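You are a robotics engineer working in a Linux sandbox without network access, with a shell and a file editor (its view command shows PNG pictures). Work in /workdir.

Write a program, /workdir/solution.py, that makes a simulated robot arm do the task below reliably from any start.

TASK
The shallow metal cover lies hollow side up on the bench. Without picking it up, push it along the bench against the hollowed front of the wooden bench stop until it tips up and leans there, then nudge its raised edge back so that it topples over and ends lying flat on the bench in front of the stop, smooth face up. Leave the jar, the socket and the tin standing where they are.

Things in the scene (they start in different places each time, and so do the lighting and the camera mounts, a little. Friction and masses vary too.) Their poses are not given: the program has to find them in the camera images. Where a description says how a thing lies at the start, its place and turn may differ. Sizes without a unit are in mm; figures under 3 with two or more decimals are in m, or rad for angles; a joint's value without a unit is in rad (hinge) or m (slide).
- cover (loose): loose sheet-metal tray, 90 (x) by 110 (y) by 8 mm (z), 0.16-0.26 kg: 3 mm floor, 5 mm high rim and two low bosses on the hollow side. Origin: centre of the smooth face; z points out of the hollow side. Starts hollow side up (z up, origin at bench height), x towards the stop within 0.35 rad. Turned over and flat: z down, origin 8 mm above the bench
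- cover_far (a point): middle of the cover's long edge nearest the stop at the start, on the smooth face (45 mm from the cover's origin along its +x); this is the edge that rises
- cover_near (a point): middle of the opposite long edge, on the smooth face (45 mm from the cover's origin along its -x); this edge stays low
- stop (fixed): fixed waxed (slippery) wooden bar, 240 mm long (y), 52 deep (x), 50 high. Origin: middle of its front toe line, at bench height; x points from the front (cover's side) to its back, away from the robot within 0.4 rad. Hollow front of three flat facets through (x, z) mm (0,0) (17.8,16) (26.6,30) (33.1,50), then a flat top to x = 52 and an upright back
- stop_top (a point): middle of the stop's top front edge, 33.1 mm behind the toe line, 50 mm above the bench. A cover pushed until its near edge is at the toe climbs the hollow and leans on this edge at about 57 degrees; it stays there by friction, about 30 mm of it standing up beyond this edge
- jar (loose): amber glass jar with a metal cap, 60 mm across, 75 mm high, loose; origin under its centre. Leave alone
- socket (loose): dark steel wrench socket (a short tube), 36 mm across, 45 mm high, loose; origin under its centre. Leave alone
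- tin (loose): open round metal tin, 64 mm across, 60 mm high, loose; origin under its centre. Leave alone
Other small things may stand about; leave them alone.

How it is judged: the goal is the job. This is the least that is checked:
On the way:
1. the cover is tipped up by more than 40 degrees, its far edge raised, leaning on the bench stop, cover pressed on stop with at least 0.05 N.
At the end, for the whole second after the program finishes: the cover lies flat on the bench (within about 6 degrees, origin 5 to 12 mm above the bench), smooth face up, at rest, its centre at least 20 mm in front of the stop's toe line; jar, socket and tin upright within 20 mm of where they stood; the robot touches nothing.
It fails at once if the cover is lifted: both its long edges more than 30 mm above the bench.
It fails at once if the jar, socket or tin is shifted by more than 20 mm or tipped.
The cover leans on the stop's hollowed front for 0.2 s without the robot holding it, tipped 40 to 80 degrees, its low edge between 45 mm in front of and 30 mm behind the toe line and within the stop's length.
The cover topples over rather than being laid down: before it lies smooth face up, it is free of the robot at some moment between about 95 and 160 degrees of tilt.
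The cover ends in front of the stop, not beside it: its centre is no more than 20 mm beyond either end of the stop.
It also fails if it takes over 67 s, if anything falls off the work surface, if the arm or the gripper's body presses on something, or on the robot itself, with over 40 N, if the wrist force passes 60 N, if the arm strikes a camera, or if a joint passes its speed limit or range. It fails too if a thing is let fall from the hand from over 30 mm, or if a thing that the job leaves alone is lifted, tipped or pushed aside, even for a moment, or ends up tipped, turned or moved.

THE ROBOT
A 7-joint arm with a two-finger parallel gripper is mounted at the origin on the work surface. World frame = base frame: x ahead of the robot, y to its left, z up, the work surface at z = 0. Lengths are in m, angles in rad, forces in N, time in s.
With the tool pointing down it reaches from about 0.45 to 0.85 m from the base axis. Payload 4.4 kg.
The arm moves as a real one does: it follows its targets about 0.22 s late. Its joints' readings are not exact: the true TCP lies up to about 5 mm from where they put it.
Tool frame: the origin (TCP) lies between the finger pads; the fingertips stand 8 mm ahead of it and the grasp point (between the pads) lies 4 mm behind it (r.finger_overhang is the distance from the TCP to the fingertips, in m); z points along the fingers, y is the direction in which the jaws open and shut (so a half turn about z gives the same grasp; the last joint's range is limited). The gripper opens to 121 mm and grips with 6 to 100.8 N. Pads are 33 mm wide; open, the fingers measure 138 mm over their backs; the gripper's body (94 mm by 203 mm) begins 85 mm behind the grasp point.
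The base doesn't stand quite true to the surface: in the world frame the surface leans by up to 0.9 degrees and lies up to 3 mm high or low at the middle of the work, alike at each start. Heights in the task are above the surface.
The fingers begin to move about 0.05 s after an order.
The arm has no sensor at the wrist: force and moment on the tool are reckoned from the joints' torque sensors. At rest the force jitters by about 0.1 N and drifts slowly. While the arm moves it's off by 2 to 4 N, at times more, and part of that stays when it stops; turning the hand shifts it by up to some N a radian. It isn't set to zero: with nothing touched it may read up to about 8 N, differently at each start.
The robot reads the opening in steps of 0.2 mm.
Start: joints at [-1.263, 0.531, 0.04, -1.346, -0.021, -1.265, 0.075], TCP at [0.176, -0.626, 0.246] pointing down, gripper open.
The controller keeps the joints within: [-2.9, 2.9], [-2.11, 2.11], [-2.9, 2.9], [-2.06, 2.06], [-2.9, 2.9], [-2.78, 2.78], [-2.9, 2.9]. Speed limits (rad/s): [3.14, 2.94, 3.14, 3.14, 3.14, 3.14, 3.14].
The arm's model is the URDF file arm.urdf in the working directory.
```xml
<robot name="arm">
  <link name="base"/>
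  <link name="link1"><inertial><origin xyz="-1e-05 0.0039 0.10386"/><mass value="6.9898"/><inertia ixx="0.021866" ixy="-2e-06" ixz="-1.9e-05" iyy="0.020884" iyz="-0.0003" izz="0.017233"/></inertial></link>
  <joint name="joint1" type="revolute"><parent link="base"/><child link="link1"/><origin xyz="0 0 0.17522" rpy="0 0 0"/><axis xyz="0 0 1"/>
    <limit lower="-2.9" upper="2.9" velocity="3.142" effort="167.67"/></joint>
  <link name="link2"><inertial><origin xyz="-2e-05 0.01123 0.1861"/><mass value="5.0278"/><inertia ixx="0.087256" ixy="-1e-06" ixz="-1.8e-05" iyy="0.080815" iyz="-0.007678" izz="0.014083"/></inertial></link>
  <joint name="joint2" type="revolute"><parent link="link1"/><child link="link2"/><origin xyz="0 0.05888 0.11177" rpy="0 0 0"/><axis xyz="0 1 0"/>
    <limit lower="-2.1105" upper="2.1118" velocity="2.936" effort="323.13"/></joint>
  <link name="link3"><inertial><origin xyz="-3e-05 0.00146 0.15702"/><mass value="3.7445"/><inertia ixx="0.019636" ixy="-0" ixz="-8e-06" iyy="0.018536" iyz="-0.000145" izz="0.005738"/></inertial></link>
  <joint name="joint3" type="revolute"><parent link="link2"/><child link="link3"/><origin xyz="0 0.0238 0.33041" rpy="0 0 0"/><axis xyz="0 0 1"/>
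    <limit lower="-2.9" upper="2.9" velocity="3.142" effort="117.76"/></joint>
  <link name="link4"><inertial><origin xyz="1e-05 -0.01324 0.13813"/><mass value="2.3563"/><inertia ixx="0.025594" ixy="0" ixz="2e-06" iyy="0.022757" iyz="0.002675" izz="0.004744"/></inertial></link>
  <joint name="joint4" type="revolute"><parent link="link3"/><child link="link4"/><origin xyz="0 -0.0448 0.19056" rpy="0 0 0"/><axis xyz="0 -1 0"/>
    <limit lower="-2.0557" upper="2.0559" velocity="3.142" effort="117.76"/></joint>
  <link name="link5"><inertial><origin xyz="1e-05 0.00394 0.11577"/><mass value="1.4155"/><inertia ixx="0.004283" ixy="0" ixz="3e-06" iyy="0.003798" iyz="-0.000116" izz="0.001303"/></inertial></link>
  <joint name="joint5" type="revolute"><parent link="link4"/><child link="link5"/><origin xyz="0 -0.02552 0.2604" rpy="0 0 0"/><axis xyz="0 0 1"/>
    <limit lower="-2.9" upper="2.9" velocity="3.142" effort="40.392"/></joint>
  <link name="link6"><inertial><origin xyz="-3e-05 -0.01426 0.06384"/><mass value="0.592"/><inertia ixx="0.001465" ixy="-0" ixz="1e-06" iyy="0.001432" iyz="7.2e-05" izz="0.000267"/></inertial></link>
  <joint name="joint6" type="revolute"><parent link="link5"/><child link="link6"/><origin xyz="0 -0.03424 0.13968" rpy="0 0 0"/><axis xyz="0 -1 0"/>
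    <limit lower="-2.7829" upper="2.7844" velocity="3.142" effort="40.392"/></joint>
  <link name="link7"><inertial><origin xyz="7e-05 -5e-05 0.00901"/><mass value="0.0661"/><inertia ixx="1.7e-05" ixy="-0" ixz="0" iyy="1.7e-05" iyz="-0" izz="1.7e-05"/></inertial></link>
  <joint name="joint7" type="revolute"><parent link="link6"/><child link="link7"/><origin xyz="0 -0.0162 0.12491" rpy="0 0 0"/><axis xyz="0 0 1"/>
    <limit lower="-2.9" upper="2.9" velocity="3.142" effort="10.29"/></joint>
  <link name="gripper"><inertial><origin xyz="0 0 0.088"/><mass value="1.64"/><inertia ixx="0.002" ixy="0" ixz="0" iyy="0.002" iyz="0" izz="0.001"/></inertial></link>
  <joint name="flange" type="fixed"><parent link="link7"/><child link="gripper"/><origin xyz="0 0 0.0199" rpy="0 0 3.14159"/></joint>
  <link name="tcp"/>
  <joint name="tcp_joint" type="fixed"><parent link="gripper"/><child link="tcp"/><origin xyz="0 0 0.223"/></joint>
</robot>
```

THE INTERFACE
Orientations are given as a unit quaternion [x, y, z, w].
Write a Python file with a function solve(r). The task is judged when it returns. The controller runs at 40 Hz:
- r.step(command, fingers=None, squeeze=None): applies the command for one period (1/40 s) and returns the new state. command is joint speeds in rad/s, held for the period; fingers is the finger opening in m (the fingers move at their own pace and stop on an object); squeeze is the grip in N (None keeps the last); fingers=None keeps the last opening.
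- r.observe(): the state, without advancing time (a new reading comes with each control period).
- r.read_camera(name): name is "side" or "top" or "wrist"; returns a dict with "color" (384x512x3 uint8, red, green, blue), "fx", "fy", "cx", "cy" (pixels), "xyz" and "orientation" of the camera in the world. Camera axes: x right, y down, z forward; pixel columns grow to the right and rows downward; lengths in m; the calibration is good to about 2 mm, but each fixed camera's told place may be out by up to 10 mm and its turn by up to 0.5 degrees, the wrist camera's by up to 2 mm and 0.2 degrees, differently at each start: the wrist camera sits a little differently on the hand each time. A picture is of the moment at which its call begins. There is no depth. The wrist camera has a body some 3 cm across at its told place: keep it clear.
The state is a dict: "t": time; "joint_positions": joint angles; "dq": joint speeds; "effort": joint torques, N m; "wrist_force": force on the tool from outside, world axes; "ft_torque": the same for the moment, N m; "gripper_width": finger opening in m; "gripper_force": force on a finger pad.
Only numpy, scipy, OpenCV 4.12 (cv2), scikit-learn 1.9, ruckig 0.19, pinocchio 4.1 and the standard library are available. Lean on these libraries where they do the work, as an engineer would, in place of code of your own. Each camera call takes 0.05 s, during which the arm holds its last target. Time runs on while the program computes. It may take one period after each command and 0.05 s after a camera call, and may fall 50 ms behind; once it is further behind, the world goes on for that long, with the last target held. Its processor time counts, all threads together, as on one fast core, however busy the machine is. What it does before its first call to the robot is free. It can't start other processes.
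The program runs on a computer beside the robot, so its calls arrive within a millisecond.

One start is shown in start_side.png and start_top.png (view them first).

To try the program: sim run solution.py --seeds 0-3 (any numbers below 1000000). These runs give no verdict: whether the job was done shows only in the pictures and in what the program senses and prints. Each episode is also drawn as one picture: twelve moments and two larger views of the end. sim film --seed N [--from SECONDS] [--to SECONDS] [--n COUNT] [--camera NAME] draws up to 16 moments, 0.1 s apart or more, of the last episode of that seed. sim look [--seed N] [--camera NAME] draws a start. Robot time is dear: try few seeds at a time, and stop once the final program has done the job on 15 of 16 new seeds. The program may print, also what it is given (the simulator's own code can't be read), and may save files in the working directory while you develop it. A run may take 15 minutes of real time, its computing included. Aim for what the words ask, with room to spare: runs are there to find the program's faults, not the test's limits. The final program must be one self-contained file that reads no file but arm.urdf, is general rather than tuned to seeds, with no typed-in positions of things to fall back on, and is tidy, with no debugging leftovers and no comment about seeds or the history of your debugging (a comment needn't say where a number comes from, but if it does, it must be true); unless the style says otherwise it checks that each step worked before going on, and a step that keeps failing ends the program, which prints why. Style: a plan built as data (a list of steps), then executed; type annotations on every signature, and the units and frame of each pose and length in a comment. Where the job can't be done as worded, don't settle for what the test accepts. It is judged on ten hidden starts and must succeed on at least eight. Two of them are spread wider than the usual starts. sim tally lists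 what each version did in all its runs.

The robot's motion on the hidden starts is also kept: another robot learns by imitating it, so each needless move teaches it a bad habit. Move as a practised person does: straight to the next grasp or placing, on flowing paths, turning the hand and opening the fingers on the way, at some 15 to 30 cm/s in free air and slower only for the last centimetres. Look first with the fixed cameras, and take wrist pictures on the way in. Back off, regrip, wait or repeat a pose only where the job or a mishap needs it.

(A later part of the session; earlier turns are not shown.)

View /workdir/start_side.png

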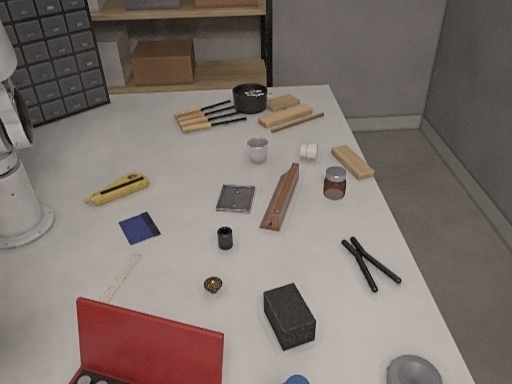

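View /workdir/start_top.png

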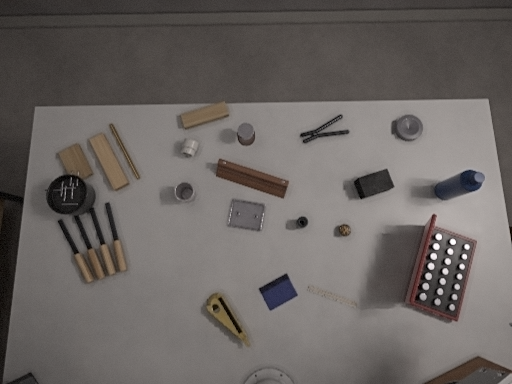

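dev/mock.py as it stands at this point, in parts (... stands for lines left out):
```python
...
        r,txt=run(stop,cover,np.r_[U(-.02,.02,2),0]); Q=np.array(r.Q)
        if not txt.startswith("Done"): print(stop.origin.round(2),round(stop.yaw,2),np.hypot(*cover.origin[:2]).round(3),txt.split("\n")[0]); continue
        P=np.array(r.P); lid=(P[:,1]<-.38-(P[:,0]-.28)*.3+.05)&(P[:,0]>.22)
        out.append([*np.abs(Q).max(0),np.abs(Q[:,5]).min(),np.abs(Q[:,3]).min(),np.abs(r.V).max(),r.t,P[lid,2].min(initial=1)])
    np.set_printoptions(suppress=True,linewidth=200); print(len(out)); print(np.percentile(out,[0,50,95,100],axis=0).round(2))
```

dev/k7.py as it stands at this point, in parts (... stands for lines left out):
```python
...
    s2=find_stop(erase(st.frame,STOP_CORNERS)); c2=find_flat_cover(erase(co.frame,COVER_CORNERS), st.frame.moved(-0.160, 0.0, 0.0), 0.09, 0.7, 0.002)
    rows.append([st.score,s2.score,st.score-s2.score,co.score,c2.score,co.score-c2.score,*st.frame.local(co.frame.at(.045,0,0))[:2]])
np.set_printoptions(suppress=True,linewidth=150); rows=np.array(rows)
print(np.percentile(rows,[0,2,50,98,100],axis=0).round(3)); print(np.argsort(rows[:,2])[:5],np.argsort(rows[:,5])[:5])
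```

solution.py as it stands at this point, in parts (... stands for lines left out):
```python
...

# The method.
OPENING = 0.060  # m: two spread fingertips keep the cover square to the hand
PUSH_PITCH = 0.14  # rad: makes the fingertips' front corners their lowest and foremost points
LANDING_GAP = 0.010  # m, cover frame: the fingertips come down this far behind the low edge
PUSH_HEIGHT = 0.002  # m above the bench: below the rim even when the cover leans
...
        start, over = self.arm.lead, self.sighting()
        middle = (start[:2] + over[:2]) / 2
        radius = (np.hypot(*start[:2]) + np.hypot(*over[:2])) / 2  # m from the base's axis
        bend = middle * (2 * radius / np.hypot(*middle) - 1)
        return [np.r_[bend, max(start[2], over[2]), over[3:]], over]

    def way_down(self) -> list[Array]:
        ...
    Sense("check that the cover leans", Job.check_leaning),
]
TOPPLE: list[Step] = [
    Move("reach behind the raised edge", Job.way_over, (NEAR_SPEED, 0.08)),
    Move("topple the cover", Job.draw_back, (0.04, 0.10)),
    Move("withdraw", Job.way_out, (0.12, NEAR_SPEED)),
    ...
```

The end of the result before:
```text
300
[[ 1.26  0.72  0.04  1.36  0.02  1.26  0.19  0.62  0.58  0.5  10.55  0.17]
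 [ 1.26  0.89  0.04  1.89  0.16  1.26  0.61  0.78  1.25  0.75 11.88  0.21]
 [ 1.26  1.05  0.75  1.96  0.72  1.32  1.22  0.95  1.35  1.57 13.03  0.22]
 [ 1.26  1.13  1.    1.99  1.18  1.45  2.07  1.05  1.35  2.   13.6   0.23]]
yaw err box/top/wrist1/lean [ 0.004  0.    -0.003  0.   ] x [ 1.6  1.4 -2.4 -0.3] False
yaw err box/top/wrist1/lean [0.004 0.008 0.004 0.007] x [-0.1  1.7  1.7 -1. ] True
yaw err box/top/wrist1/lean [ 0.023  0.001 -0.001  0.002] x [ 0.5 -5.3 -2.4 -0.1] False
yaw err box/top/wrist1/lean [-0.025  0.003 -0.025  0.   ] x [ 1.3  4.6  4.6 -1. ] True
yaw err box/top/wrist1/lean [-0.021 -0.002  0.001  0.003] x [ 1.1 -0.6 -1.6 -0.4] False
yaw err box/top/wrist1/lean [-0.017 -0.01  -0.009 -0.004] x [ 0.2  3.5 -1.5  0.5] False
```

```bash
cd /workdir; cat > dev/fault.py <<'E'
import sys; sys.path[:0]=[".","dev"]
import solution as S, logged
from dataclasses import replace
def solve(r):
    P=list(S.PLAN[S.Lie.UNSEEN])
    for i,s in enumerate(P):
        if s.name.startswith("push"): P[i]=replace(s,speed=(.025,.025))
    S.PLAN[S.Lie.UNSEEN]=P
    P=list(S.PLAN[S.Lie.HOLLOW_UP])
    S.PLAN[S.Lie.HOLLOW_UP]=[s for s in P if not s.name.startswith(("reach behind","topple"))]
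    logged.solve(r)
E
sim run dev/logged.py --seeds 23; python3 dev/show.py 1; cp dev/w.png dev/u.png; sim run dev/fault.py --seeds 23; python3 dev/show.py 1
```

View /workdir/dev/u.png

View /workdir/dev/w.png

```text
seed 23: ran (13.82 s)
  peaks (forces smoothed over 0.04 s; joint_speed as a share of its limit): {'wrist_N': 10.95, 'joint_speed': 0.16}
  printed:
     0.05 find the stop and the  stop [682.4 111.7   0. ] -0.319 cover [-152.8   33.1] -0.17 0 hand [-250.4 -858.7  238.2] 0.545
     3.70 sight the cover and th stop [672.5 114.8   0. ] -0.317 cover [-147.5   33.3] -0.18 0 hand [-103.7  -46.6  156.4] 0.719
     5.78 note the bench's heigh stop [672.5 114.8   2.2] -0.317 cover [-147.5   33.3] -0.18 0 hand [-171.5   37.8    2.1]
     8.30 seat it at the toe     stop [672.5 114.8   2.2] -0.317 cover [-119.2   28.2] 0.0 0 hand [-20.1  28.4   4.4]
     9.00 check that the cover l stop [674.2 114.2   2.2] -0.317 cover [-5.  28.2] 0.0 53 hand [-30.8  28.3  20. ] 0.901
    12.53 check that the cover i stop [674.2 114.2   2.2] -0.317 cover [-97.   29.2] 0.0 0 hand [-86.1  28.8 144.7] -0.049 0.663 0.035
    Done: the cover lies smooth face up in front of the stop.
seed 23 drawn, picture: /workdir/pics/film_20_23.png
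1 run
seed 23: ran (25.85 s, 0.05 s of it while the program computed)
  peaks (forces smoothed over 0.04 s; joint_speed as a share of its limit): {'wrist_N': 14.98, 'joint_speed': 0.16}
  printed:
     0.05 find the stop and the  stop [682.4 111.7   0. ] -0.319 cover [-152.8   33.1] -0.17 0 hand [-250.4 -858.7  238.2] 0.545
     3.70 sight the cover and th stop [672.5 114.8   0. ] -0.317 cover [-147.5   33.3] -0.18 0 hand [-103.7  -46.6  156.4] 0.719
     5.78 note the bench's heigh stop [672.5 114.8   2.2] -0.317 cover [-147.5   33.3] -0.18 0 hand [-171.5   37.8    2.1]
    The step "push it up the hollow" failed: the cover has stuck short of the toe.
    14.60 find the cover again   stop [672.5 114.8   2.2] -0.317 cover [-89.   29.2] 0.0 0 hand [-88.7  29.  146.3] 0.055 0.754 0.402
    16.80 note the bench's heigh stop [672.5 114.8   2. ] -0.317 cover [-89.   29.2] 0.0 0 hand [-113.4   29.6    2.1]
    18.62 seat it at the toe     stop [672.5 114.8   2. ] -0.317 cover [-89.   29.2] 0.0 0 hand [-20.1  29.6   4.4]
    19.32 check that the cover l stop [674.2 114.2   2. ] -0.317 cover [-5.  29.2] 0.0 53 hand [-30.6  28.9  20. ] 0.901
    20.57 check that the cover i stop [674.2 114.2   2. ] -0.317 cover [-0.  29.2] 0.0 56 hand [-85.8  29.4 144.8] 0.922
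    The step "check that the cover is turned over" failed: it leans on the stop.
    24.55 check that the cover i stop [674.2 114.2   2. ] -0.317 cover [-98.   28.2] 0.0 0 hand [-86.1  29.9 144.7] -0.051 0.732 0.032
    Done: the cover lies smooth face up in front of the stop.
seed 23 drawn, picture: /workdir/pics/film_21_23.png
1 run
```

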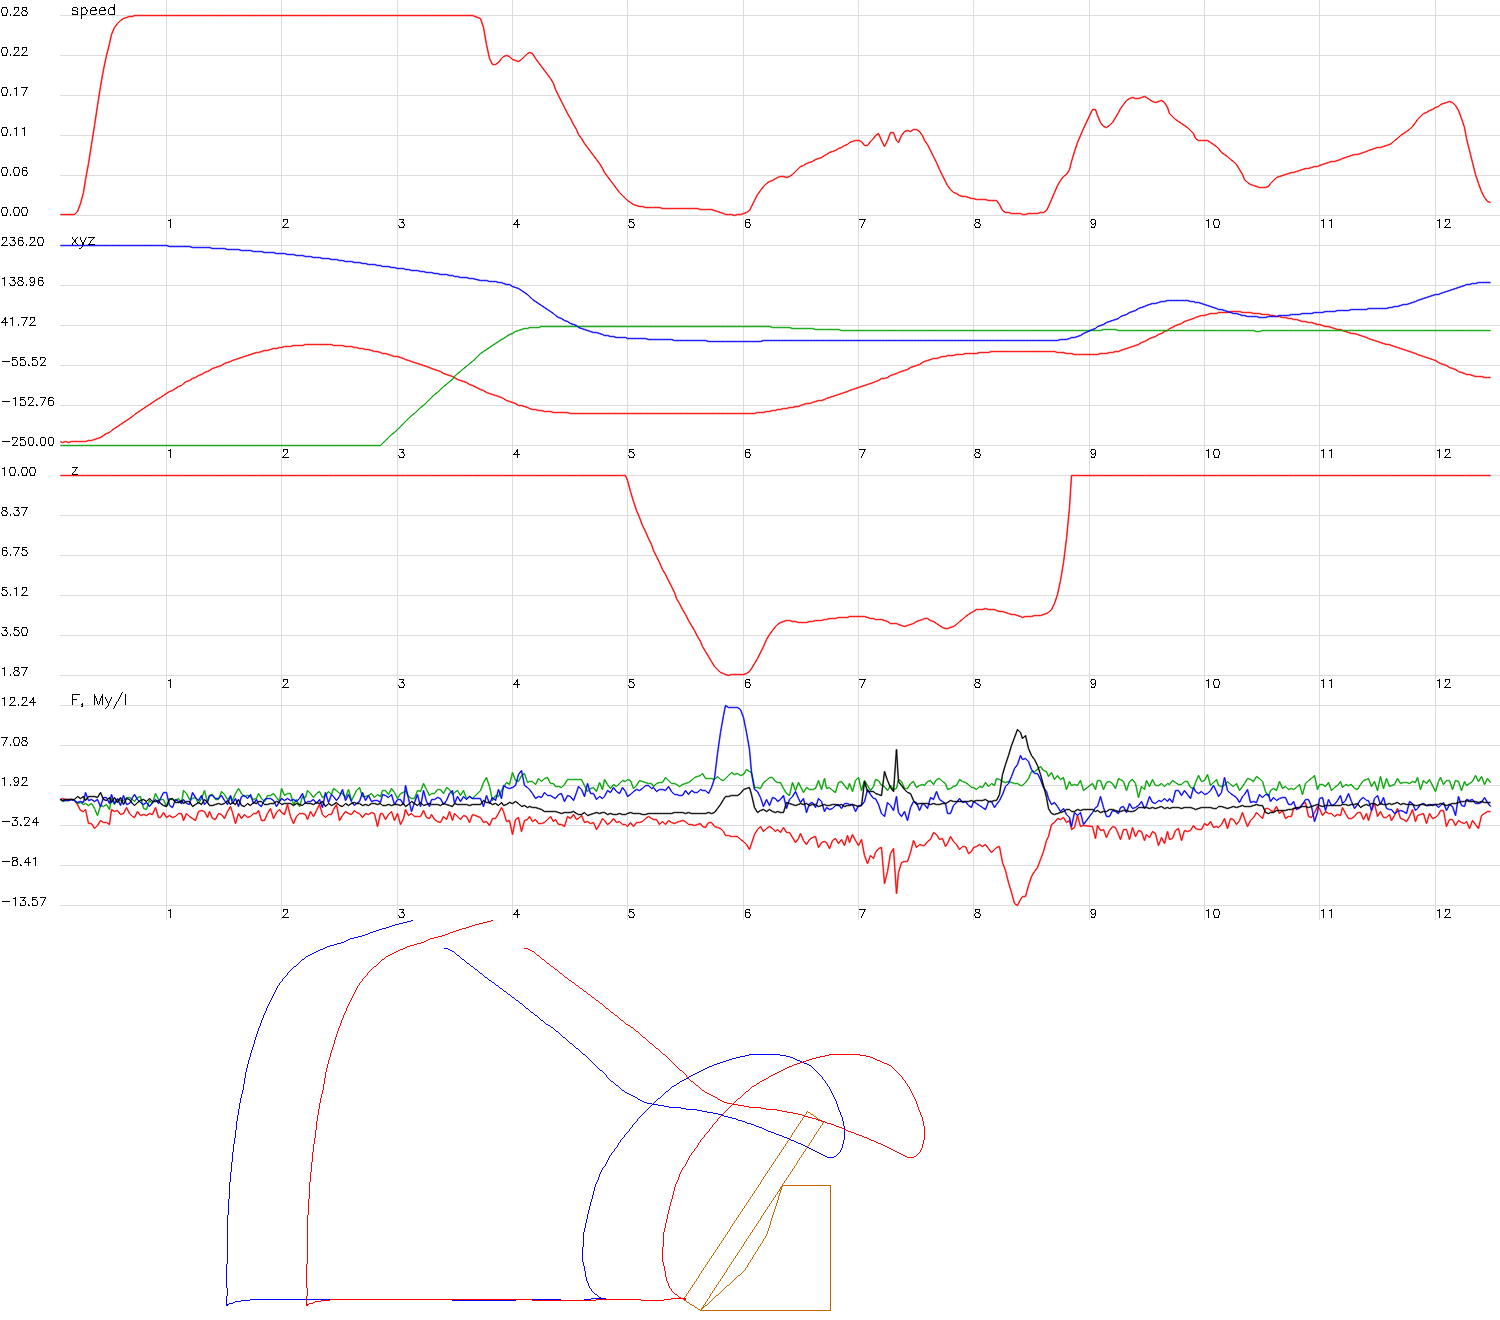

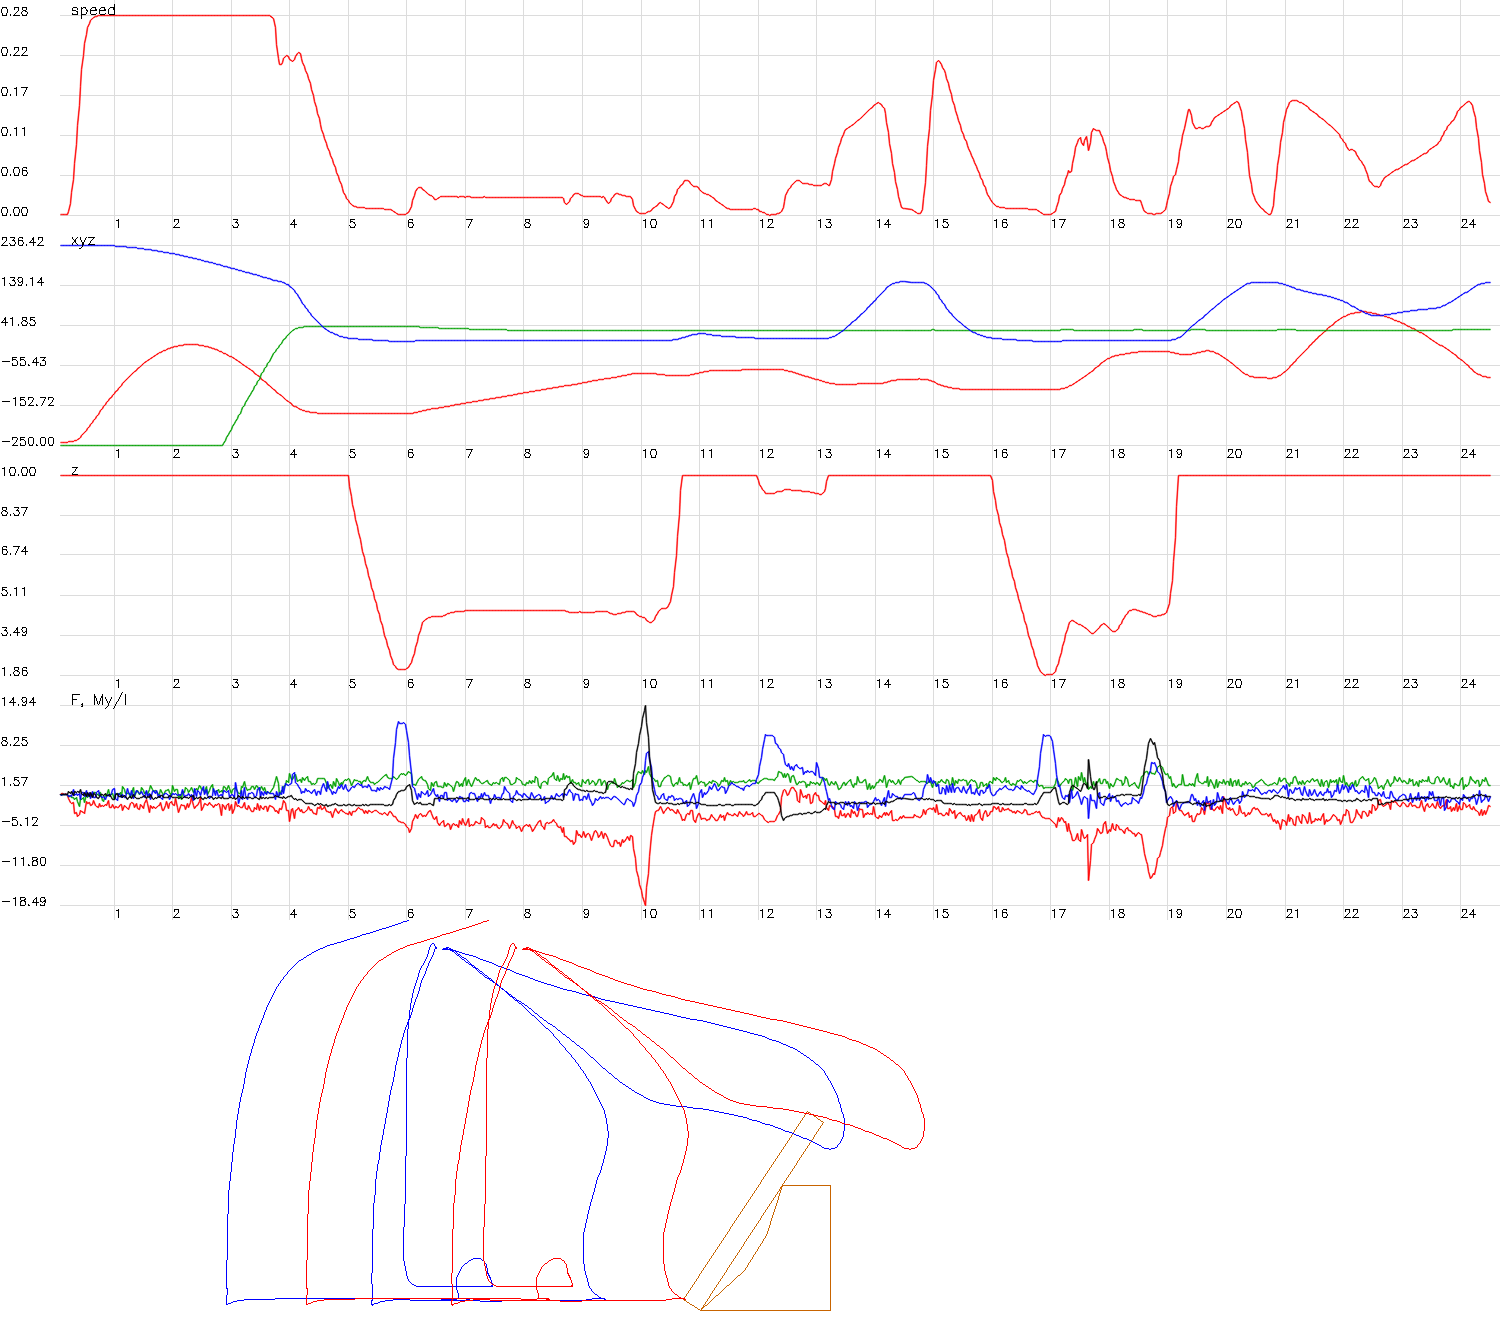

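```bash
cd /workdir; python3 - <<'E'
s=open("solution.py").read()
def rep(a,b):
    global s
    assert s.count(a)==1,a
    s=s.replace(a,b)
rep('''        bend = middle * (2 * radius / np.hypot(*middle) - 1)
''','''        bulge = min(radius - np.hypot(*middle), MAX_BULGE)
        bend = middle * (1 + 2 * bulge / np.hypot(*middle))
''')
rep("PUSH_PITCH = 0.14","MAX_BULGE = 0.090  # m: the most that the way in bows away from the base\nPUSH_PITCH = 0.14")
open("solution.py","w").write(s)
m=open("dev/mock.py").read()
m=m.replace("        n[0]+=1\n","""        n[0]+=1
        if n[0]==2:
            pin.framesForwardKinematics(m,d,r.q); C=d.oMf[f]*pin.SE3(np.array([[0,-.9757,-.2192],[1,0,0],[0,-.2192,.9757]]),np.array([.0717,-.0143,-.2037]))
            X=np.array([C.actInv(cover.at(*c)) for c in S.COVER_CORNERS]); uv=X[:,:2]/X[:,2:]*350+[256,190]; r.view=[*uv.min(0),*uv.max(0)]
""").replace("P[lid,2].min(initial=1)]","P[lid,2].min(initial=1),*r.view]").replace("[0,50,95,100]","[0,2,50,98,100]")
open("dev/mock.py","w").write(m)
E
python3 dev/mock.py; awk 'length>100{print FILENAME": "FNR": "length}' solution.py; cat solution.py
```

```text
[0.55 0.25 0.  ] 0.33 0.453 The step "go over the cover" failed: the move would leave a joint's range.
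[0.52 0.19 0.  ] -0.13 0.441 The step "go over the cover" failed: the move would leave a joint's range.
[0.53 0.24 0.  ] 0.2 0.468 The step "go over the cover" failed: the move would leave a joint's range.
[0.55 0.24 0.  ] -0.45 0.462 The step "go over the cover" failed: the move would leave a joint's range.
[0.51 0.26 0.  ] 0.35 0.408 The step "go over the cover" failed: the move would leave a joint's range.
[0.51 0.27 0.  ] -0.28 0.468 The step "go over the cover" failed: the move would leave a joint's range.
[0.57 0.19 0.  ] -0.29 0.502 The step "go over the cover" failed: the move would leave a joint's range.
[0.51 0.27 0.  ] -0.22 0.475 The step "go over the cover" failed: the move would leave a joint's range.
[0.51 0.24 0.  ] -0.05 0.461 The step "go over the cover" failed: the move would leave a joint's range.
[0.54 0.19 0.  ] -0.1 0.453 The step "go over the cover" failed: the move would leave a joint's range.
[0.5  0.19 0.  ] -0.31 0.471 The step "go over the cover" failed: the move would leave a joint's range.
289
[[  1.26   0.72   0.04   1.36   0.02   1.26   0.19   0.62   0.58   0.54  10.55   0.17  85.83 -32.57 210.57  76.22]
 [  1.26   0.77   0.04   1.57   0.02   1.26   0.24   0.66   0.75   0.58  10.76   0.18  92.65 -12.36 213.34  92.48]
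 [  1.26   0.89   0.04   1.9    0.15   1.26   0.59   0.78   1.24   0.78  11.78   0.21 122.35  66.64 237.87 159.43]
 [  1.26   1.1    1.     2.     0.94   1.35   1.34   1.03   1.35   1.92  12.78   0.23 169.52 158.83 286.43 241.53]
 [  1.26   1.13   1.     2.03   1.18   1.45   2.07   1.05   1.35   2.    13.03   0.23 196.37 172.37 314.65 253.97]]
solution.py: 126: 102
solution.py: 254: 101
solution.py: 274: 102
solution.py: 278: 103
solution.py: 433: 101
solution.py: 452: 101
solution.py: 543: 102
"""Turn a metal cover over: push it up a bench stop until it leans, then topple it back.

Lengths are in m, angles in rad, forces in N and times in s. Frames:
  world  the robot's base frame.
  stop   origin in the middle of the toe line, x from the stop's front to its back, z up.
  cover  origin in the middle of its low edge (the edge nearest the robot), x towards the stop.
A hand pose is [x, y, z, yaw, pitch, swivel]: the point midway between the fingertips (m, world),
the heading of the camera's side of the hand (rad, world), the hand's forward lean from straight
down (rad) and the angle of joint 3 (rad), which swings the elbow aside.
"""
from __future__ import annotations

from collections import deque
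from collections.abc import Callable, Iterator
from dataclasses import dataclass, replace
from enum import Enum
from typing import Any

import cv2
import numpy as np
import pinocchio as pin
from numpy.typing import ArrayLike, NDArray
from scipy.interpolate import BPoly
from scipy.spatial.transform import Rotation
from scipy.stats import siegelslopes

Array = NDArray[np.floating]

# The things (m, each in its own frame).
COVER_LENGTH, COVER_WIDTH, COVER_HEIGHT, COVER_RIM = 0.090, 0.110, 0.008, 0.004
STOP_LENGTH, STOP_DEPTH, STOP_HEIGHT = 0.240, 0.052, 0.050
STOP_FRONT = np.array([[0.0, 0.0], [0.0178, 0.016], [0.0266, 0.030], [0.0331, 0.050]])  # (x, z)
STOP_CORNERS = np.array([(x, y, z) for x, z in (*STOP_FRONT, (STOP_DEPTH, STOP_HEIGHT))
                         for y in (-STOP_LENGTH / 2, STOP_LENGTH / 2)])
COVER_CORNERS = np.array([(x, y, z) for x in (0.0, COVER_LENGTH) for z in (0.0, COVER_HEIGHT)
                          for y in (-COVER_WIDTH / 2, COVER_WIDTH / 2)])

# The robot.
PERIOD = 1 / 40  # s
TIP_HALF_WIDTH = 0.015  # m, tool frame: from the middle of a fingertip to its front or back
TIP_LEVER = 0.231  # m, tool frame: from the flange to the fingertips
JOINT_RANGE = np.array([2.9, 2.11, 2.9, 2.06, 2.9, 2.78, 2.9]) - 0.02  # rad, either way
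JOINT_SPEED = 2.0  # rad/s
ELBOW_FOLD = 1.97  # rad: joint 4 is kept from folding further, where a swivel can do it
MAX_SWIVEL = 1.0  # rad
FORCE_LIMIT = 30.0  # N: any move ends at this load
RECOIL = 0.006  # m: and the hand gives way by this much

# The method.
OPENING = 0.060  # m: two spread fingertips keep the cover square to the hand
MAX_BULGE = 0.090  # m: the most that the way in bows away from the base
PUSH_PITCH = 0.14  # rad: makes the fingertips' front corners their lowest and foremost points
LANDING_GAP = 0.010  # m, cover frame: the fingertips come down this far behind the low edge
PUSH_HEIGHT = 0.002  # m above the bench: below the rim even when the cover leans
SLOW_HEIGHT = 0.008  # m, world: the bench is felt for from here down
CLEAR_HEIGHT = 0.105  # m above the bench: fingertips here pass over the cover and its neighbours
HOOK_GAP, HOOK_DEPTH = 0.009, 0.012  # m: fingertips behind and below the raised edge
TOPPLE_TILT = np.radians(104)  # the cover is past its balance from about 97 degrees
FREE_SPEED, NEAR_SPEED, SEAT_SPEED, FEEL_SPEED = 0.28, 0.18, 0.02, 0.008  # m/s
PUSH_SPEED = 0.11  # m/s: a slow edge catches in the joints between the stop's facets
TOUCH_FORCE, SEAT_FORCE, CATCH_FORCE = 3.5, 4.0, 8.0  # N: rises that tell of bench, toe and catch
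NEAR_TOE = -0.028  # m, stop frame x: from here on, what stops the fingertips is the toe
LEAN_TILT = np.radians(45)  # a cover that rests lower than this is pushed again
STOP_SCORE, COVER_SCORE, LEAN_SCORE, RIM_CONTRAST = 0.4, 0.2, 0.7, 0.08  # the least that counts
RETRIES = 3
LAST_START = 50.0  # s: a retry begun later would not end in time


class Lie(Enum):
    """What is known of how the cover lies."""

    UNSEEN = "has not been found"
    SURVEYED = "has been seen only from overhead"
    HOLLOW_UP = "lies hollow side up"
    CAUGHT = "is caught part of the way up the stop"
    LEANING = "leans on the stop"
    TURNED = "lies smooth face up in front of the stop"
    UNKNOWN = "has not been seen since the mishap"


class StepFailed(Exception):
    """A step did not have the effect it should have had."""

    def __init__(self, reason: str, lie: Lie = Lie.UNKNOWN) -> None:
        super().__init__(reason)
        self.lie = lie


# ---------------------------------------------------------------- geometry


@dataclass(frozen=True)
class Frame:
    """A frame whose y axis is level."""

    origin: Array  # m, world
    yaw: float  # rad, world
    tilt: float = 0.0  # rad: the rise of its x axis

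    @property
    def axes(self) -> Array:
        """Its axes as columns, in the world."""
        return pin.rpy.rpyToMatrix(0.0, -float(self.tilt), float(self.yaw))

    def at(self, x: float, y: float, z: float) -> Array:
        """A point of this frame (m) in the world (m)."""
        return self.origin + self.axes @ (x, y, z)

    def local(self, point: Array) -> Array:
        """A point of the world (m) in this frame (m)."""
        return (point - self.origin) @ self.axes

    def moved(self, x: float, y: float, z: float, turn: float = 0.0) -> Frame:
        """This frame shifted along its own axes (m), then turned about the vertical (rad)."""
        return Frame(self.at(x, y, z), self.yaw + turn, self.tilt)


def resting_tilt(low_edge: float) -> float:
    """The tilt (rad) of a cover on the stop, given the x of its low edge (m, stop frame)."""
    z = np.linspace(0.0, STOP_HEIGHT, 101)[1:]
    run = np.interp(z, STOP_FRONT[:, 1], STOP_FRONT[:, 0]) - low_edge
    return float(np.arctan2(z, run)[np.hypot(run, z) <= COVER_LENGTH].max(initial=0.0))


def raised_edge(low_edge: float, tilt: float) -> tuple[float, float]:
    """The (x, z) of the cover's raised edge, from its low edge's x (m, stop frame) and tilt (rad)."""
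    return low_edge + COVER_LENGTH * np.cos(tilt), COVER_LENGTH * np.sin(tilt)


def reach_pitch(point: Array) -> float:
    """The forward lean (rad) that keeps the wrist out when a point (m, world) is near the base."""
    return float(np.interp(np.hypot(*point[:2]), (0.36, 0.45), (0.22, 0.0)))


# ---------------------------------------------------------------- vision


class Picture:
    """A camera picture, balanced so that the bench is neutral, and the camera's geometry."""

    def __init__(self, shot: dict[str, Any]) -> None:
        colour = shot["color"].astype(np.float32) + 4.0
        bench = np.median(colour[64:256:4, 64:448:4].reshape(-1, 3), axis=0)
        red, green, blue = cv2.split(cv2.log(colour / bench))
        self.shade = (red + green + blue) / 3  # log brightness
        self.warmth = red - blue  # zero on grey things and in shadows, high on wood
        lens = np.array([[shot["fx"], 0, shot["cx"]], [0, shot["fy"], shot["cy"]], [0, 0, 1]])
        self.projection = lens @ Rotation.from_quat(shot["orientation"]).as_matrix().T
        self.eye = np.asarray(shot["xyz"])  # m, world

    def silhouette(self, frame: Frame, corners: Array) -> NDArray[np.bool_]:
        """The pixels covered by the convex body with these corners (m, in the frame)."""
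        rays = (frame.origin + corners @ frame.axes.T - self.eye) @ self.projection.T
        pixels = np.round(rays[:, :2] / rays[:, 2:]).astype(np.int32)
        mask = np.zeros(self.shade.shape, np.uint8)
        return cv2.fillConvexPoly(mask, cv2.convexHull(pixels), 1).view(bool)

    def rectify(self, image: Array, plane: Frame, half: tuple[int, int], cell: float) -> Array:
        """Resample onto a frame's xy plane: columns along x, rows along y, origin in the middle.

        half counts the cells on each side of the origin; cell is their size (m).
        """
        corner = plane.at(-half[0] * cell, -half[1] * cell, 0.0)
        homography = self.projection @ np.c_[cell * plane.axes[:, :2], corner - self.eye]
        return cv2.warpPerspective(
            image, homography, (2 * half[0] + 1, 2 * half[1] + 1),
            flags=cv2.INTER_LINEAR | cv2.WARP_INVERSE_MAP, borderMode=cv2.BORDER_REPLICATE)


@dataclass(frozen=True)
class Match:
    """Where a shape fits a picture best, and how well."""

    score: float
    frame: Frame


def box_mean(image: Array, x: float, y: float, cell: float) -> Array:
    """The mean over a box of x by y (m) about each cell (m) of a rectified image."""
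    return cv2.blur(image, (round(x / cell) | 1, round(y / cell) | 1))


def peak(scores: Array, plane: Frame, cell: float) -> Match:
    """The best cell (m) of a map of scores centred on a frame."""
    _, score, _, (column, row) = cv2.minMaxLoc(scores)
    rows, columns = scores.shape
    return Match(score, plane.moved((column - columns // 2) * cell, (row - rows // 2) * cell, 0.0))


def best(matches: list[Match]) -> Match:
    """The match with the highest score."""
    return max(matches, key=lambda match: match.score)


def find_stop(picture: Picture) -> Match:
    """Search the arm's reach for a wooden bar of the stop's size with bare bench around it."""
    cell, margin = 0.004, 0.040  # m
    wood = np.clip((picture.warmth - 0.10) / 0.12, 0.0, 1.0)
    share = STOP_DEPTH * STOP_LENGTH / ((STOP_DEPTH + margin) * (STOP_LENGTH + margin))
    matches = []
    for yaw in np.arange(-0.8, 0.81, 0.025):
        plane = Frame(np.array([0.65, 0.0, STOP_HEIGHT / 2]), yaw)  # the middle of the reach
        flat = picture.rectify(wood, plane, (75, 110), cell)
        inside = box_mean(flat, STOP_DEPTH, STOP_LENGTH, cell)
        wider = box_mean(flat, STOP_DEPTH + margin, STOP_LENGTH + margin, cell)
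        around = (wider - share * inside) / (1 - share)
        matches.append(peak((inside - around)[15:-15, 25:-25], plane, cell))
    bar = best(matches)
    return Match(bar.score, bar.frame.moved(-STOP_DEPTH / 2, 0.0, -STOP_HEIGHT / 2))


def refine_stop(picture: Picture, stop: Frame, hidden: float = np.inf) -> Frame:
    """Move the stop's frame onto its toe line, if enough of that is in view.

    A cover that stands on the line has its middle at y = hidden (m, stop frame).
    """
    cell, half, least = 0.001, (18, 110), 60  # m, cells, rows
    warmth = box_mean(picture.rectify(picture.warmth, stop, half, cell), 0.003, 0.005, cell)
    rise = warmth[:, 6:] - warmth[:, :-6]
    crest = np.maximum(rise - 0.7 * rise.max(axis=1, keepdims=True), 0.0) + 1e-9
    x = (crest @ np.arange(crest.shape[1]) / crest.sum(axis=1) + 3 - half[0]) * cell
    y = (np.arange(len(x)) - half[1]) * cell
    seen = (rise.max(axis=1) > 0.08) & (warmth.max(axis=1) > 0.15)
    seen &= np.abs(y - hidden) > COVER_WIDTH / 2 + 0.012
    if seen.sum() >= least:
        slope, offset = siegelslopes(x[seen], y[seen])
        seen &= np.abs(x - offset - slope * y) < 0.002
    if seen.sum() < least:
        return stop
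    slope, offset = np.polyfit(y[seen], x[seen], 1)
    return stop.moved(offset, 0.0, 0.0, turn=-np.arctan(slope))


def match_outline(picture: Picture, cover: Frame, reach: tuple[float, float], cell: float) -> Match:
    """Slide the outline of the cover's upper face by up to reach (m, cover frame x and y).

    The score is the geometric mean of the contrast across the four sides, so all must show,
    and it is marked down where the inside is not grey.
    """
    dx, dy = round(COVER_LENGTH / 2 / cell), round(COVER_WIDTH / 2 / cell)
    nx, ny = round(reach[0] / cell), round(reach[1] / cell)
    face = cover.moved(COVER_LENGTH / 2, 0.0, COVER_HEIGHT)
    flat = picture.rectify(picture.shade, face, (nx + dx, ny + dy), cell)
    across_x = np.abs(box_mean(cv2.Sobel(flat, -1, 1, 0), 0.0, 0.3 * COVER_WIDTH, cell))
    across_y = np.abs(box_mean(cv2.Sobel(flat, -1, 0, 1), 0.3 * COVER_LENGTH, 0.0, cell))
    ends = box_mean(np.minimum(across_x, 1.0), 3 * cell, 0.6 * COVER_WIDTH, cell)[dy:-dy]
    sides = box_mean(np.minimum(across_y, 1.0), 0.6 * COVER_LENGTH, 3 * cell, cell)[:, dx:-dx]
    product = ends[:, :-2 * dx] * ends[:, 2 * dx:] * sides[:-2 * dy] * sides[2 * dy:]
    warmth = picture.rectify(picture.warmth, face, (nx + dx, ny + dy), cell)
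    tint = box_mean(warmth, 0.8 * COVER_LENGTH, 0.8 * COVER_WIDTH, cell)[dy:-dy, dx:-dx]
    return peak(np.maximum(product, 0.0) ** 0.25 / (1 + (tint / 0.25) ** 2), cover, cell)


def find_flat_cover(picture: Picture, guess: Frame, reach: float, turn: float, cell: float) -> Match:
    """Search for the cover lying flat, within reach (m) and turn (rad) of a guess."""
    middle = guess.moved(COVER_LENGTH / 2, 0.0, 0.0)
    guesses = [middle.moved(0.0, 0.0, 0.0, angle).moved(-COVER_LENGTH / 2, 0.0, 0.0)
               for angle in np.arange(-turn, turn + 1e-6, 0.025)]
    return best([match_outline(picture, cover, (reach, reach), cell) for cover in guesses])


def find_leaning_cover(picture: Picture, stop: Frame, side: float) -> Match:
    """Search the ways the cover can rest on the stop, near y = side (m, stop frame).

    The score is the correlation between where the cover would hide the wood and where it is grey.
    """
    bar = picture.silhouette(stop, STOP_CORNERS)
    if not bar.any():
        return Match(0.0, stop)
    grey = -np.clip(picture.warmth[bar], 0.0, 0.3)
    grey = (grey - grey.mean()) / (grey.std() + 1e-6)

    def fit(x: float, y: float, slack: float) -> Match:
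< truncated lines 298-444 >
...   def __init__(self, robot: Any) -> None:
        self.robot = robot
        self.arm = Arm(robot)
        self.lie = Lie.UNSEEN

    def picture(self, camera: str) -> Picture:
        """A new picture from the named camera."""
        return Picture(self.robot.read_camera(camera))

    @property
    def lane(self) -> Frame:
        """The stop's frame, shifted along the toe line to where the cover is to meet it."""
        room = (STOP_LENGTH - COVER_WIDTH) / 2  # m
        return self.stop.moved(0.0, np.clip(self.stop.local(self.cover.origin)[1], -room, room), 0.0)

    def pushing(self, edge: Frame, x: float, z: float = PUSH_HEIGHT) -> Array:
        """The hand pose that has the fingertips' front corners at (x, 0, z) in a frame (m)."""
        pitch = PUSH_PITCH + reach_pitch(edge.at(x, 0.0, z))
        tips = edge.at(x - TIP_HALF_WIDTH * np.cos(pitch), 0.0, z + TIP_HALF_WIDTH * np.sin(pitch))
        return np.r_[tips, edge.yaw, pitch, self.swivel]

    def hovering(self, frame: Frame, x: float, z: float) -> Array:
        """The most upright hand pose that has the fingertips at (x, 0, z) in a frame (m)."""
        tips = frame.at(x, 0.0, z)
        return np.r_[tips, frame.yaw, reach_pitch(tips), self.swivel]

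    def pulling(self, x: float, z: float) -> Array:
        """The upright hand pose that has the fingertips' back corners at (x, z) in the lane (m)."""
        return self.hovering(self.lane, x + TIP_HALF_WIDTH, z)

    @property
    def hook_height(self) -> float:
        """The fingertips' height (m, stop frame) behind the raised edge, clear of the stop's top."""
        return max(raised_edge(0.0, self.cover.tilt)[1] - HOOK_DEPTH, STOP_HEIGHT + 0.007)

    @property
    def flat_edge(self) -> float:
        """About where the cover's edge nearest the robot is when it lies flat (m, stop frame x)."""
        return min(self.stop.local(self.cover.origin)[0], -COVER_LENGTH - COVER_HEIGHT)

    def sighting(self) -> Array:
        """The hand pose at which the way in turns down towards the cover."""
        return self.hovering(self.cover, -0.010, 0.140)

    def overview(self) -> Array:
        """The hand pose from which the wrist camera sees all of the cover, flat or leaning."""
        return self.hovering(self.lane, self.flat_edge + 0.010, 0.145)

    # Feeling, once in each period of a move: each tells whether the move has arrived.

    def contact_below(self) -> bool:
        """Whether the fingertips have just come down on something."""
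        return bool(self.arm.rise("wrist_force")[-1, 2] > TOUCH_FORCE)

    def contact_at_toe(self) -> bool:
        """Whether the pushed cover has come up against the toe. Fails if it sticks before that.

        The push is reckoned from the moment, which is quieter than the force.
        """
        push = (self.arm.rise("ft_torque") @ self.stop.axes[:, 1]).min() / TIP_LEVER  # N
        corner = self.stop.local(self.arm.pose[:3]) + (TIP_HALF_WIDTH, 0.0, 0.0)  # m, stop frame
        if corner[0] > NEAR_TOE:
            return bool(push > SEAT_FORCE)
        if push > CATCH_FORCE:
            self.arm.halt(-RECOIL * self.stop.axes[:, 0])
            self.arm.settle(10)
            self.cover = self.stop.moved(corner[0], corner[1], 0.0)
            raise StepFailed("the cover has stuck short of the toe", Lie.CAUGHT)
        return False

    # Looks and checks.

    def survey(self) -> None:
        """Find the stop, and the cover in front of it, with the overhead camera."""
        picture = self.picture("top")
        stop = find_stop(picture)
        if stop.score < STOP_SCORE:
            raise StepFailed("the overhead camera does not see the stop", Lie.UNSEEN)
        self.stop = refine_stop(picture, stop.frame)
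        cover = find_flat_cover(picture, self.stop.moved(-0.160, 0.0, 0.0), 0.090, 0.7, 0.002)
        if cover.score < COVER_SCORE:
            raise StepFailed("the overhead camera does not see the cover", Lie.UNSEEN)
        self.cover = cover.frame
        nearest = self.pushing(self.cover, -LANDING_GAP - 0.025)  # allows for the camera's error
        self.swivel = min(self.arm.swivel_for(pose) for pose in (self.sighting(), nearest))

    def sight(self) -> None:
        """Place the cover and the stop anew with the wrist camera."""
        picture = self.picture("wrist")
        cover = find_flat_cover(picture, self.cover, 0.035, 0.1, 0.001)
        if cover.score < COVER_SCORE:
            raise StepFailed("the wrist camera does not see the cover", Lie.SURVEYED)
        shift = cover.frame.at(COVER_LENGTH / 2, 0, 0) - self.cover.at(COVER_LENGTH / 2, 0, 0)
        self.stop = refine_stop(picture, replace(self.stop, origin=self.stop.origin + shift))
        self.cover = cover.frame

    def note_bench(self) -> None:
        """Take the bench's height from the fingertips that rest on it."""
        hand = self.arm.pose
        height = hand[2] - TIP_HALF_WIDTH * np.sin(hand[4])  # m, world
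        self.stop = self.stop.moved(0.0, 0.0, height - self.stop.origin[2])
        self.cover = self.cover.moved(0.0, 0.0, height - self.cover.origin[2])

    def check_leaning(self) -> None:
        """See that the cover has stayed up on its own, and where its raised edge is."""
        picture = self.picture("wrist")
        side = self.stop.local(self.cover.origin)[1]
        self.stop = replace(refine_stop(picture, self.stop, side), yaw=self.stop.yaw)
        cover = find_leaning_cover(picture, self.stop, side)
        if cover.score < LEAN_SCORE or cover.frame.tilt < LEAN_TILT:
            raise StepFailed("it has not stayed up on the stop")
        self.cover = cover.frame

    def review(self) -> None:
        """See from above how the cover lies now."""
        picture = self.picture("wrist")
        cover = find_leaning_cover(picture, self.stop, self.stop.local(self.cover.origin)[1])
        if cover.score >= LEAN_SCORE:
            if cover.frame.tilt >= LEAN_TILT:
                self.cover, self.lie = cover.frame, Lie.LEANING
            else:
                self.cover, self.lie = replace(cover.frame, tilt=0.0), Lie.HOLLOW_UP
            return
        cover = find_flat_cover(picture, self.lane.moved(self.flat_edge, 0.0, 0.0), 0.060, 0.6, 0.001)
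        if cover.score < COVER_SCORE:
            raise StepFailed("the wrist camera does not see the cover")
        self.cover = cover.frame
        self.lie = Lie.HOLLOW_UP if rim_contrast(picture, self.cover) > RIM_CONTRAST else Lie.TURNED

    def check_turned(self) -> None:
        """See that the cover lies flat in front of the stop with its smooth face up."""
        self.review()
        if self.lie is not Lie.TURNED:
            raise StepFailed(f"it {self.lie.value}", self.lie)

    # Curves: each gives the control hand poses that follow the hand's present one.

    def way_in(self) -> list[Array]:
        """Round the base and high over the clutter, to where the wrist camera sees the cover."""
        start, over = self.arm.lead, self.sighting()
        middle = (start[:2] + over[:2]) / 2
        radius = (np.hypot(*start[:2]) + np.hypot(*over[:2])) / 2  # m from the base's axis
        bulge = min(radius - np.hypot(*middle), MAX_BULGE)
        bend = middle * (1 + 2 * bulge / np.hypot(*middle))
        return [np.r_[bend, max(start[2], over[2]), over[3:]], over]

    def way_down(self) -> list[Array]:
        """Down behind the cover's low edge."""
        return [self.pushing(self.cover, -LANDING_GAP, z) for z in (0.085, 0.030)]

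    def near_bench(self) -> list[Array]:
        """On down to just above the highest that the bench can be."""
        return [self.pushing(self.cover, -LANDING_GAP, SLOW_HEIGHT - self.cover.origin[2])]

    def onto_bench(self) -> list[Array]:
        """On down to the lowest that the bench can be."""
        return [self.pushing(self.cover, -LANDING_GAP, -SLOW_HEIGHT - self.cover.origin[2])]

    def off_bench(self) -> list[Array]:
        """Just clear of the bench and up to the cover."""
        return [self.pushing(self.cover, x) for x in (-LANDING_GAP, -0.002)]

    def square_up(self) -> list[Array]:
        """Steer the cover square to the stop as it is pushed up to it."""
        start = self.stop.local(self.cover.origin)[0]
        end = max(-COVER_LENGTH, start)  # m, stop frame
        self.cover = replace(self.cover.moved((end - start) / 2, 0.0, 0.0), yaw=self.stop.yaw)
        return [self.pushing(self.cover, 0.0), self.pushing(self.lane, end)]

    def up_the_hollow(self) -> list[Array]:
        """Push until the low edge is a little short of the toe."""
        return [self.pushing(self.lane, -0.016)]

    def into_toe(self) -> list[Array]:
        """Push a little further than the toe will let the cover go."""
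        return [self.pushing(self.lane, 0.016)]

    def let_go(self) -> list[Array]:
        """Ease off the rim before rising, so as not to drag the low edge up."""
        return [self.pushing(self.lane, -0.015), self.pushing(self.lane, -0.017, 0.012)]

    def way_up(self) -> list[Array]:
        """Up in front of the leaning cover."""
        return [self.pushing(self.lane, -0.017, 0.040), self.pushing(self.lane, 0.0, 0.070)]

    def way_over(self) -> list[Array]:
        """Over the raised edge, as high as that can stand, and down behind it."""
        x, z = raised_edge(0.0, resting_tilt(0.0))
        return [self.pulling(x - 0.060, z + 0.030), self.pulling(x + HOOK_GAP + 0.008, z + 0.048),
                self.pulling(x + HOOK_GAP + 0.002, z + 0.014),
                self.pulling(x + HOOK_GAP, self.hook_height)]

    def draw_back(self) -> list[Array]:
        """Along the arc of the raised edge, until the cover is past its balance."""
        low_edge = self.stop.local(self.cover.origin)[0]
        x, _ = raised_edge(low_edge, self.cover.tilt)
        end_x, end_z = raised_edge(low_edge, TOPPLE_TILT)
        return [self.pulling(x - 0.004, self.hook_height - 0.002),
                self.pulling((x + low_edge) / 2, COVER_LENGTH - HOOK_DEPTH / 2),
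                self.pulling(end_x, end_z - HOOK_DEPTH / 2)]

    def way_out(self) -> list[Array]:
        """Up from the falling cover to where the wrist camera sees all of it."""
        return [self.pulling(-0.045, CLEAR_HEIGHT), self.overview()]

    def over_rim(self) -> list[Array]:
        """From behind the caught cover to just over its near rim."""
        return [self.pushing(self.cover, x, z)
                for x, z in ((-0.008, 0.022), (0.008, 0.022), (0.008, COVER_HEIGHT + 0.004))]

    def onto_rim(self) -> list[Array]:
        """Down until the fingertips press on the cover."""
        return [self.pushing(self.cover, 0.008, -0.004)]

    def drag_down(self) -> list[Array]:
        """Drag the cover back off the stop, sinking with its rim, for a new run at the hollow."""
        return [self.arm.lead + np.r_[self.stop.axes @ (-0.035, 0.0, -0.0006), 0.0, 0.0, 0.0]]

    def way_clear(self) -> list[Array]:
        """Up from wherever a mishap has left the hand, to look at the cover."""
        above = self.arm.lead.copy()
        above[2] = max(above[2], self.stop.origin[2] + 1.5 * CLEAR_HEIGHT)
        return [above, above, self.overview()]


# ---------------------------------------------------------------- the plan


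@dataclass(frozen=True)
class Move:
    """Run a curve, to its end or until a contact is felt."""

    name: str
    curve: Callable[[Job], list[Array]]
    speed: tuple[float, float]  # m/s at its start and at its end
    feel: Callable[[Job], bool] | None = None
    needs_contact: bool = False

    def run(self, job: Job) -> None:
        """Do the move."""
        for _ in job.arm.follow(self.curve(job), self.speed):
            if self.feel is not None and self.feel(job):
                job.arm.halt()
                return
        if self.needs_contact:
            raise StepFailed("no contact was felt")


@dataclass(frozen=True)
class Sense:
    """Measure or check something, on the move unless the arm has to be at rest."""

    name: str
    action: Callable[[Job], None]
    at_rest: bool = False

    def run(self, job: Job) -> None:
        """Do the measurement."""
        if self.at_rest:
            job.arm.settle()
        self.action(job)


Step = Move | Sense

APPROACH: list[Step] = [
    Sense("find the stop and the cover", Job.survey),
    Move("go over the cover", Job.way_in, (FREE_SPEED, FREE_SPEED)),
    Sense("sight the cover and the stop", Job.sight),
]
TIP_UP: list[Step] = [
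    Move("go down behind the cover", Job.way_down, (FREE_SPEED, 0.10)),
    Move("slow down", Job.near_bench, (0.10, FEEL_SPEED)),
    Move("touch the bench", Job.onto_bench, (FEEL_SPEED, FEEL_SPEED), Job.contact_below, True),
    Sense("note the bench's height", Job.note_bench),
    Move("go up to the cover", Job.off_bench, (0.04, 0.05)),
    Move("push the cover to the stop", Job.square_up, (0.05, PUSH_SPEED)),
    Move("push it up the hollow", Job.up_the_hollow, (PUSH_SPEED, PUSH_SPEED), Job.contact_at_toe),
    Move("seat it at the toe", Job.into_toe, (SEAT_SPEED, SEAT_SPEED), Job.contact_at_toe, True),
    Move("let go", Job.let_go, (0.03, 0.08)),
    Move("rise", Job.way_up, (NEAR_SPEED, NEAR_SPEED)),
    Sense("check that the cover leans", Job.check_leaning),
]
TOPPLE: list[Step] = [
    Move("reach behind the raised edge", Job.way_over, (NEAR_SPEED, 0.08)),
    Move("topple the cover", Job.draw_back, (0.04, 0.10)),
    Move("withdraw", Job.way_out, (0.12, NEAR_SPEED)),
    Sense("check that the cover is turned over", Job.check_turned, at_rest=True),
]
FREE_COVER: list[Step] = [
    Move("go over the rim", Job.over_rim, (0.06, 0.02)),
    Move("press on the rim", Job.onto_rim, (FEEL_SPEED, FEEL_SPEED), Job.contact_below, True),
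    Move("drag the cover back", Job.drag_down, (0.04, 0.04)),
]
REVIEW: list[Step] = [
    Move("draw clear", Job.way_clear, (0.10, NEAR_SPEED)),
    Sense("find the cover again", Job.review, at_rest=True),
]
PLAN: dict[Lie, list[Step]] = {  # the steps to take, by how the cover lies
    Lie.UNSEEN: APPROACH + TIP_UP + TOPPLE,
    Lie.SURVEYED: [Sense("sight them again", Job.sight, at_rest=True), *TIP_UP, *TOPPLE],
    Lie.HOLLOW_UP: TIP_UP + TOPPLE,
    Lie.LEANING: TOPPLE,
    Lie.CAUGHT: FREE_COVER + REVIEW,
    Lie.UNKNOWN: REVIEW,
}


def solve(r: Any) -> None:
    """Execute the plan; after a mishap, go on from how the cover lies then."""
    job = Job(r)
    failures = 0
    while job.lie is not Lie.TURNED:
        if failures > RETRIES or r.observe()["t"] > LAST_START:
            print(f"Giving up after {failures} failed steps: the cover {job.lie.value}.")
            return
        for step in PLAN[job.lie]:
            try:
                step.run(job)
            except StepFailed as failure:
                print(f'The step "{step.name}" failed: {failure}.')
                job.lie = failure.lie
                failures += 1
                break
    print(f"Done: the cover {job.lie.value}.")
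```

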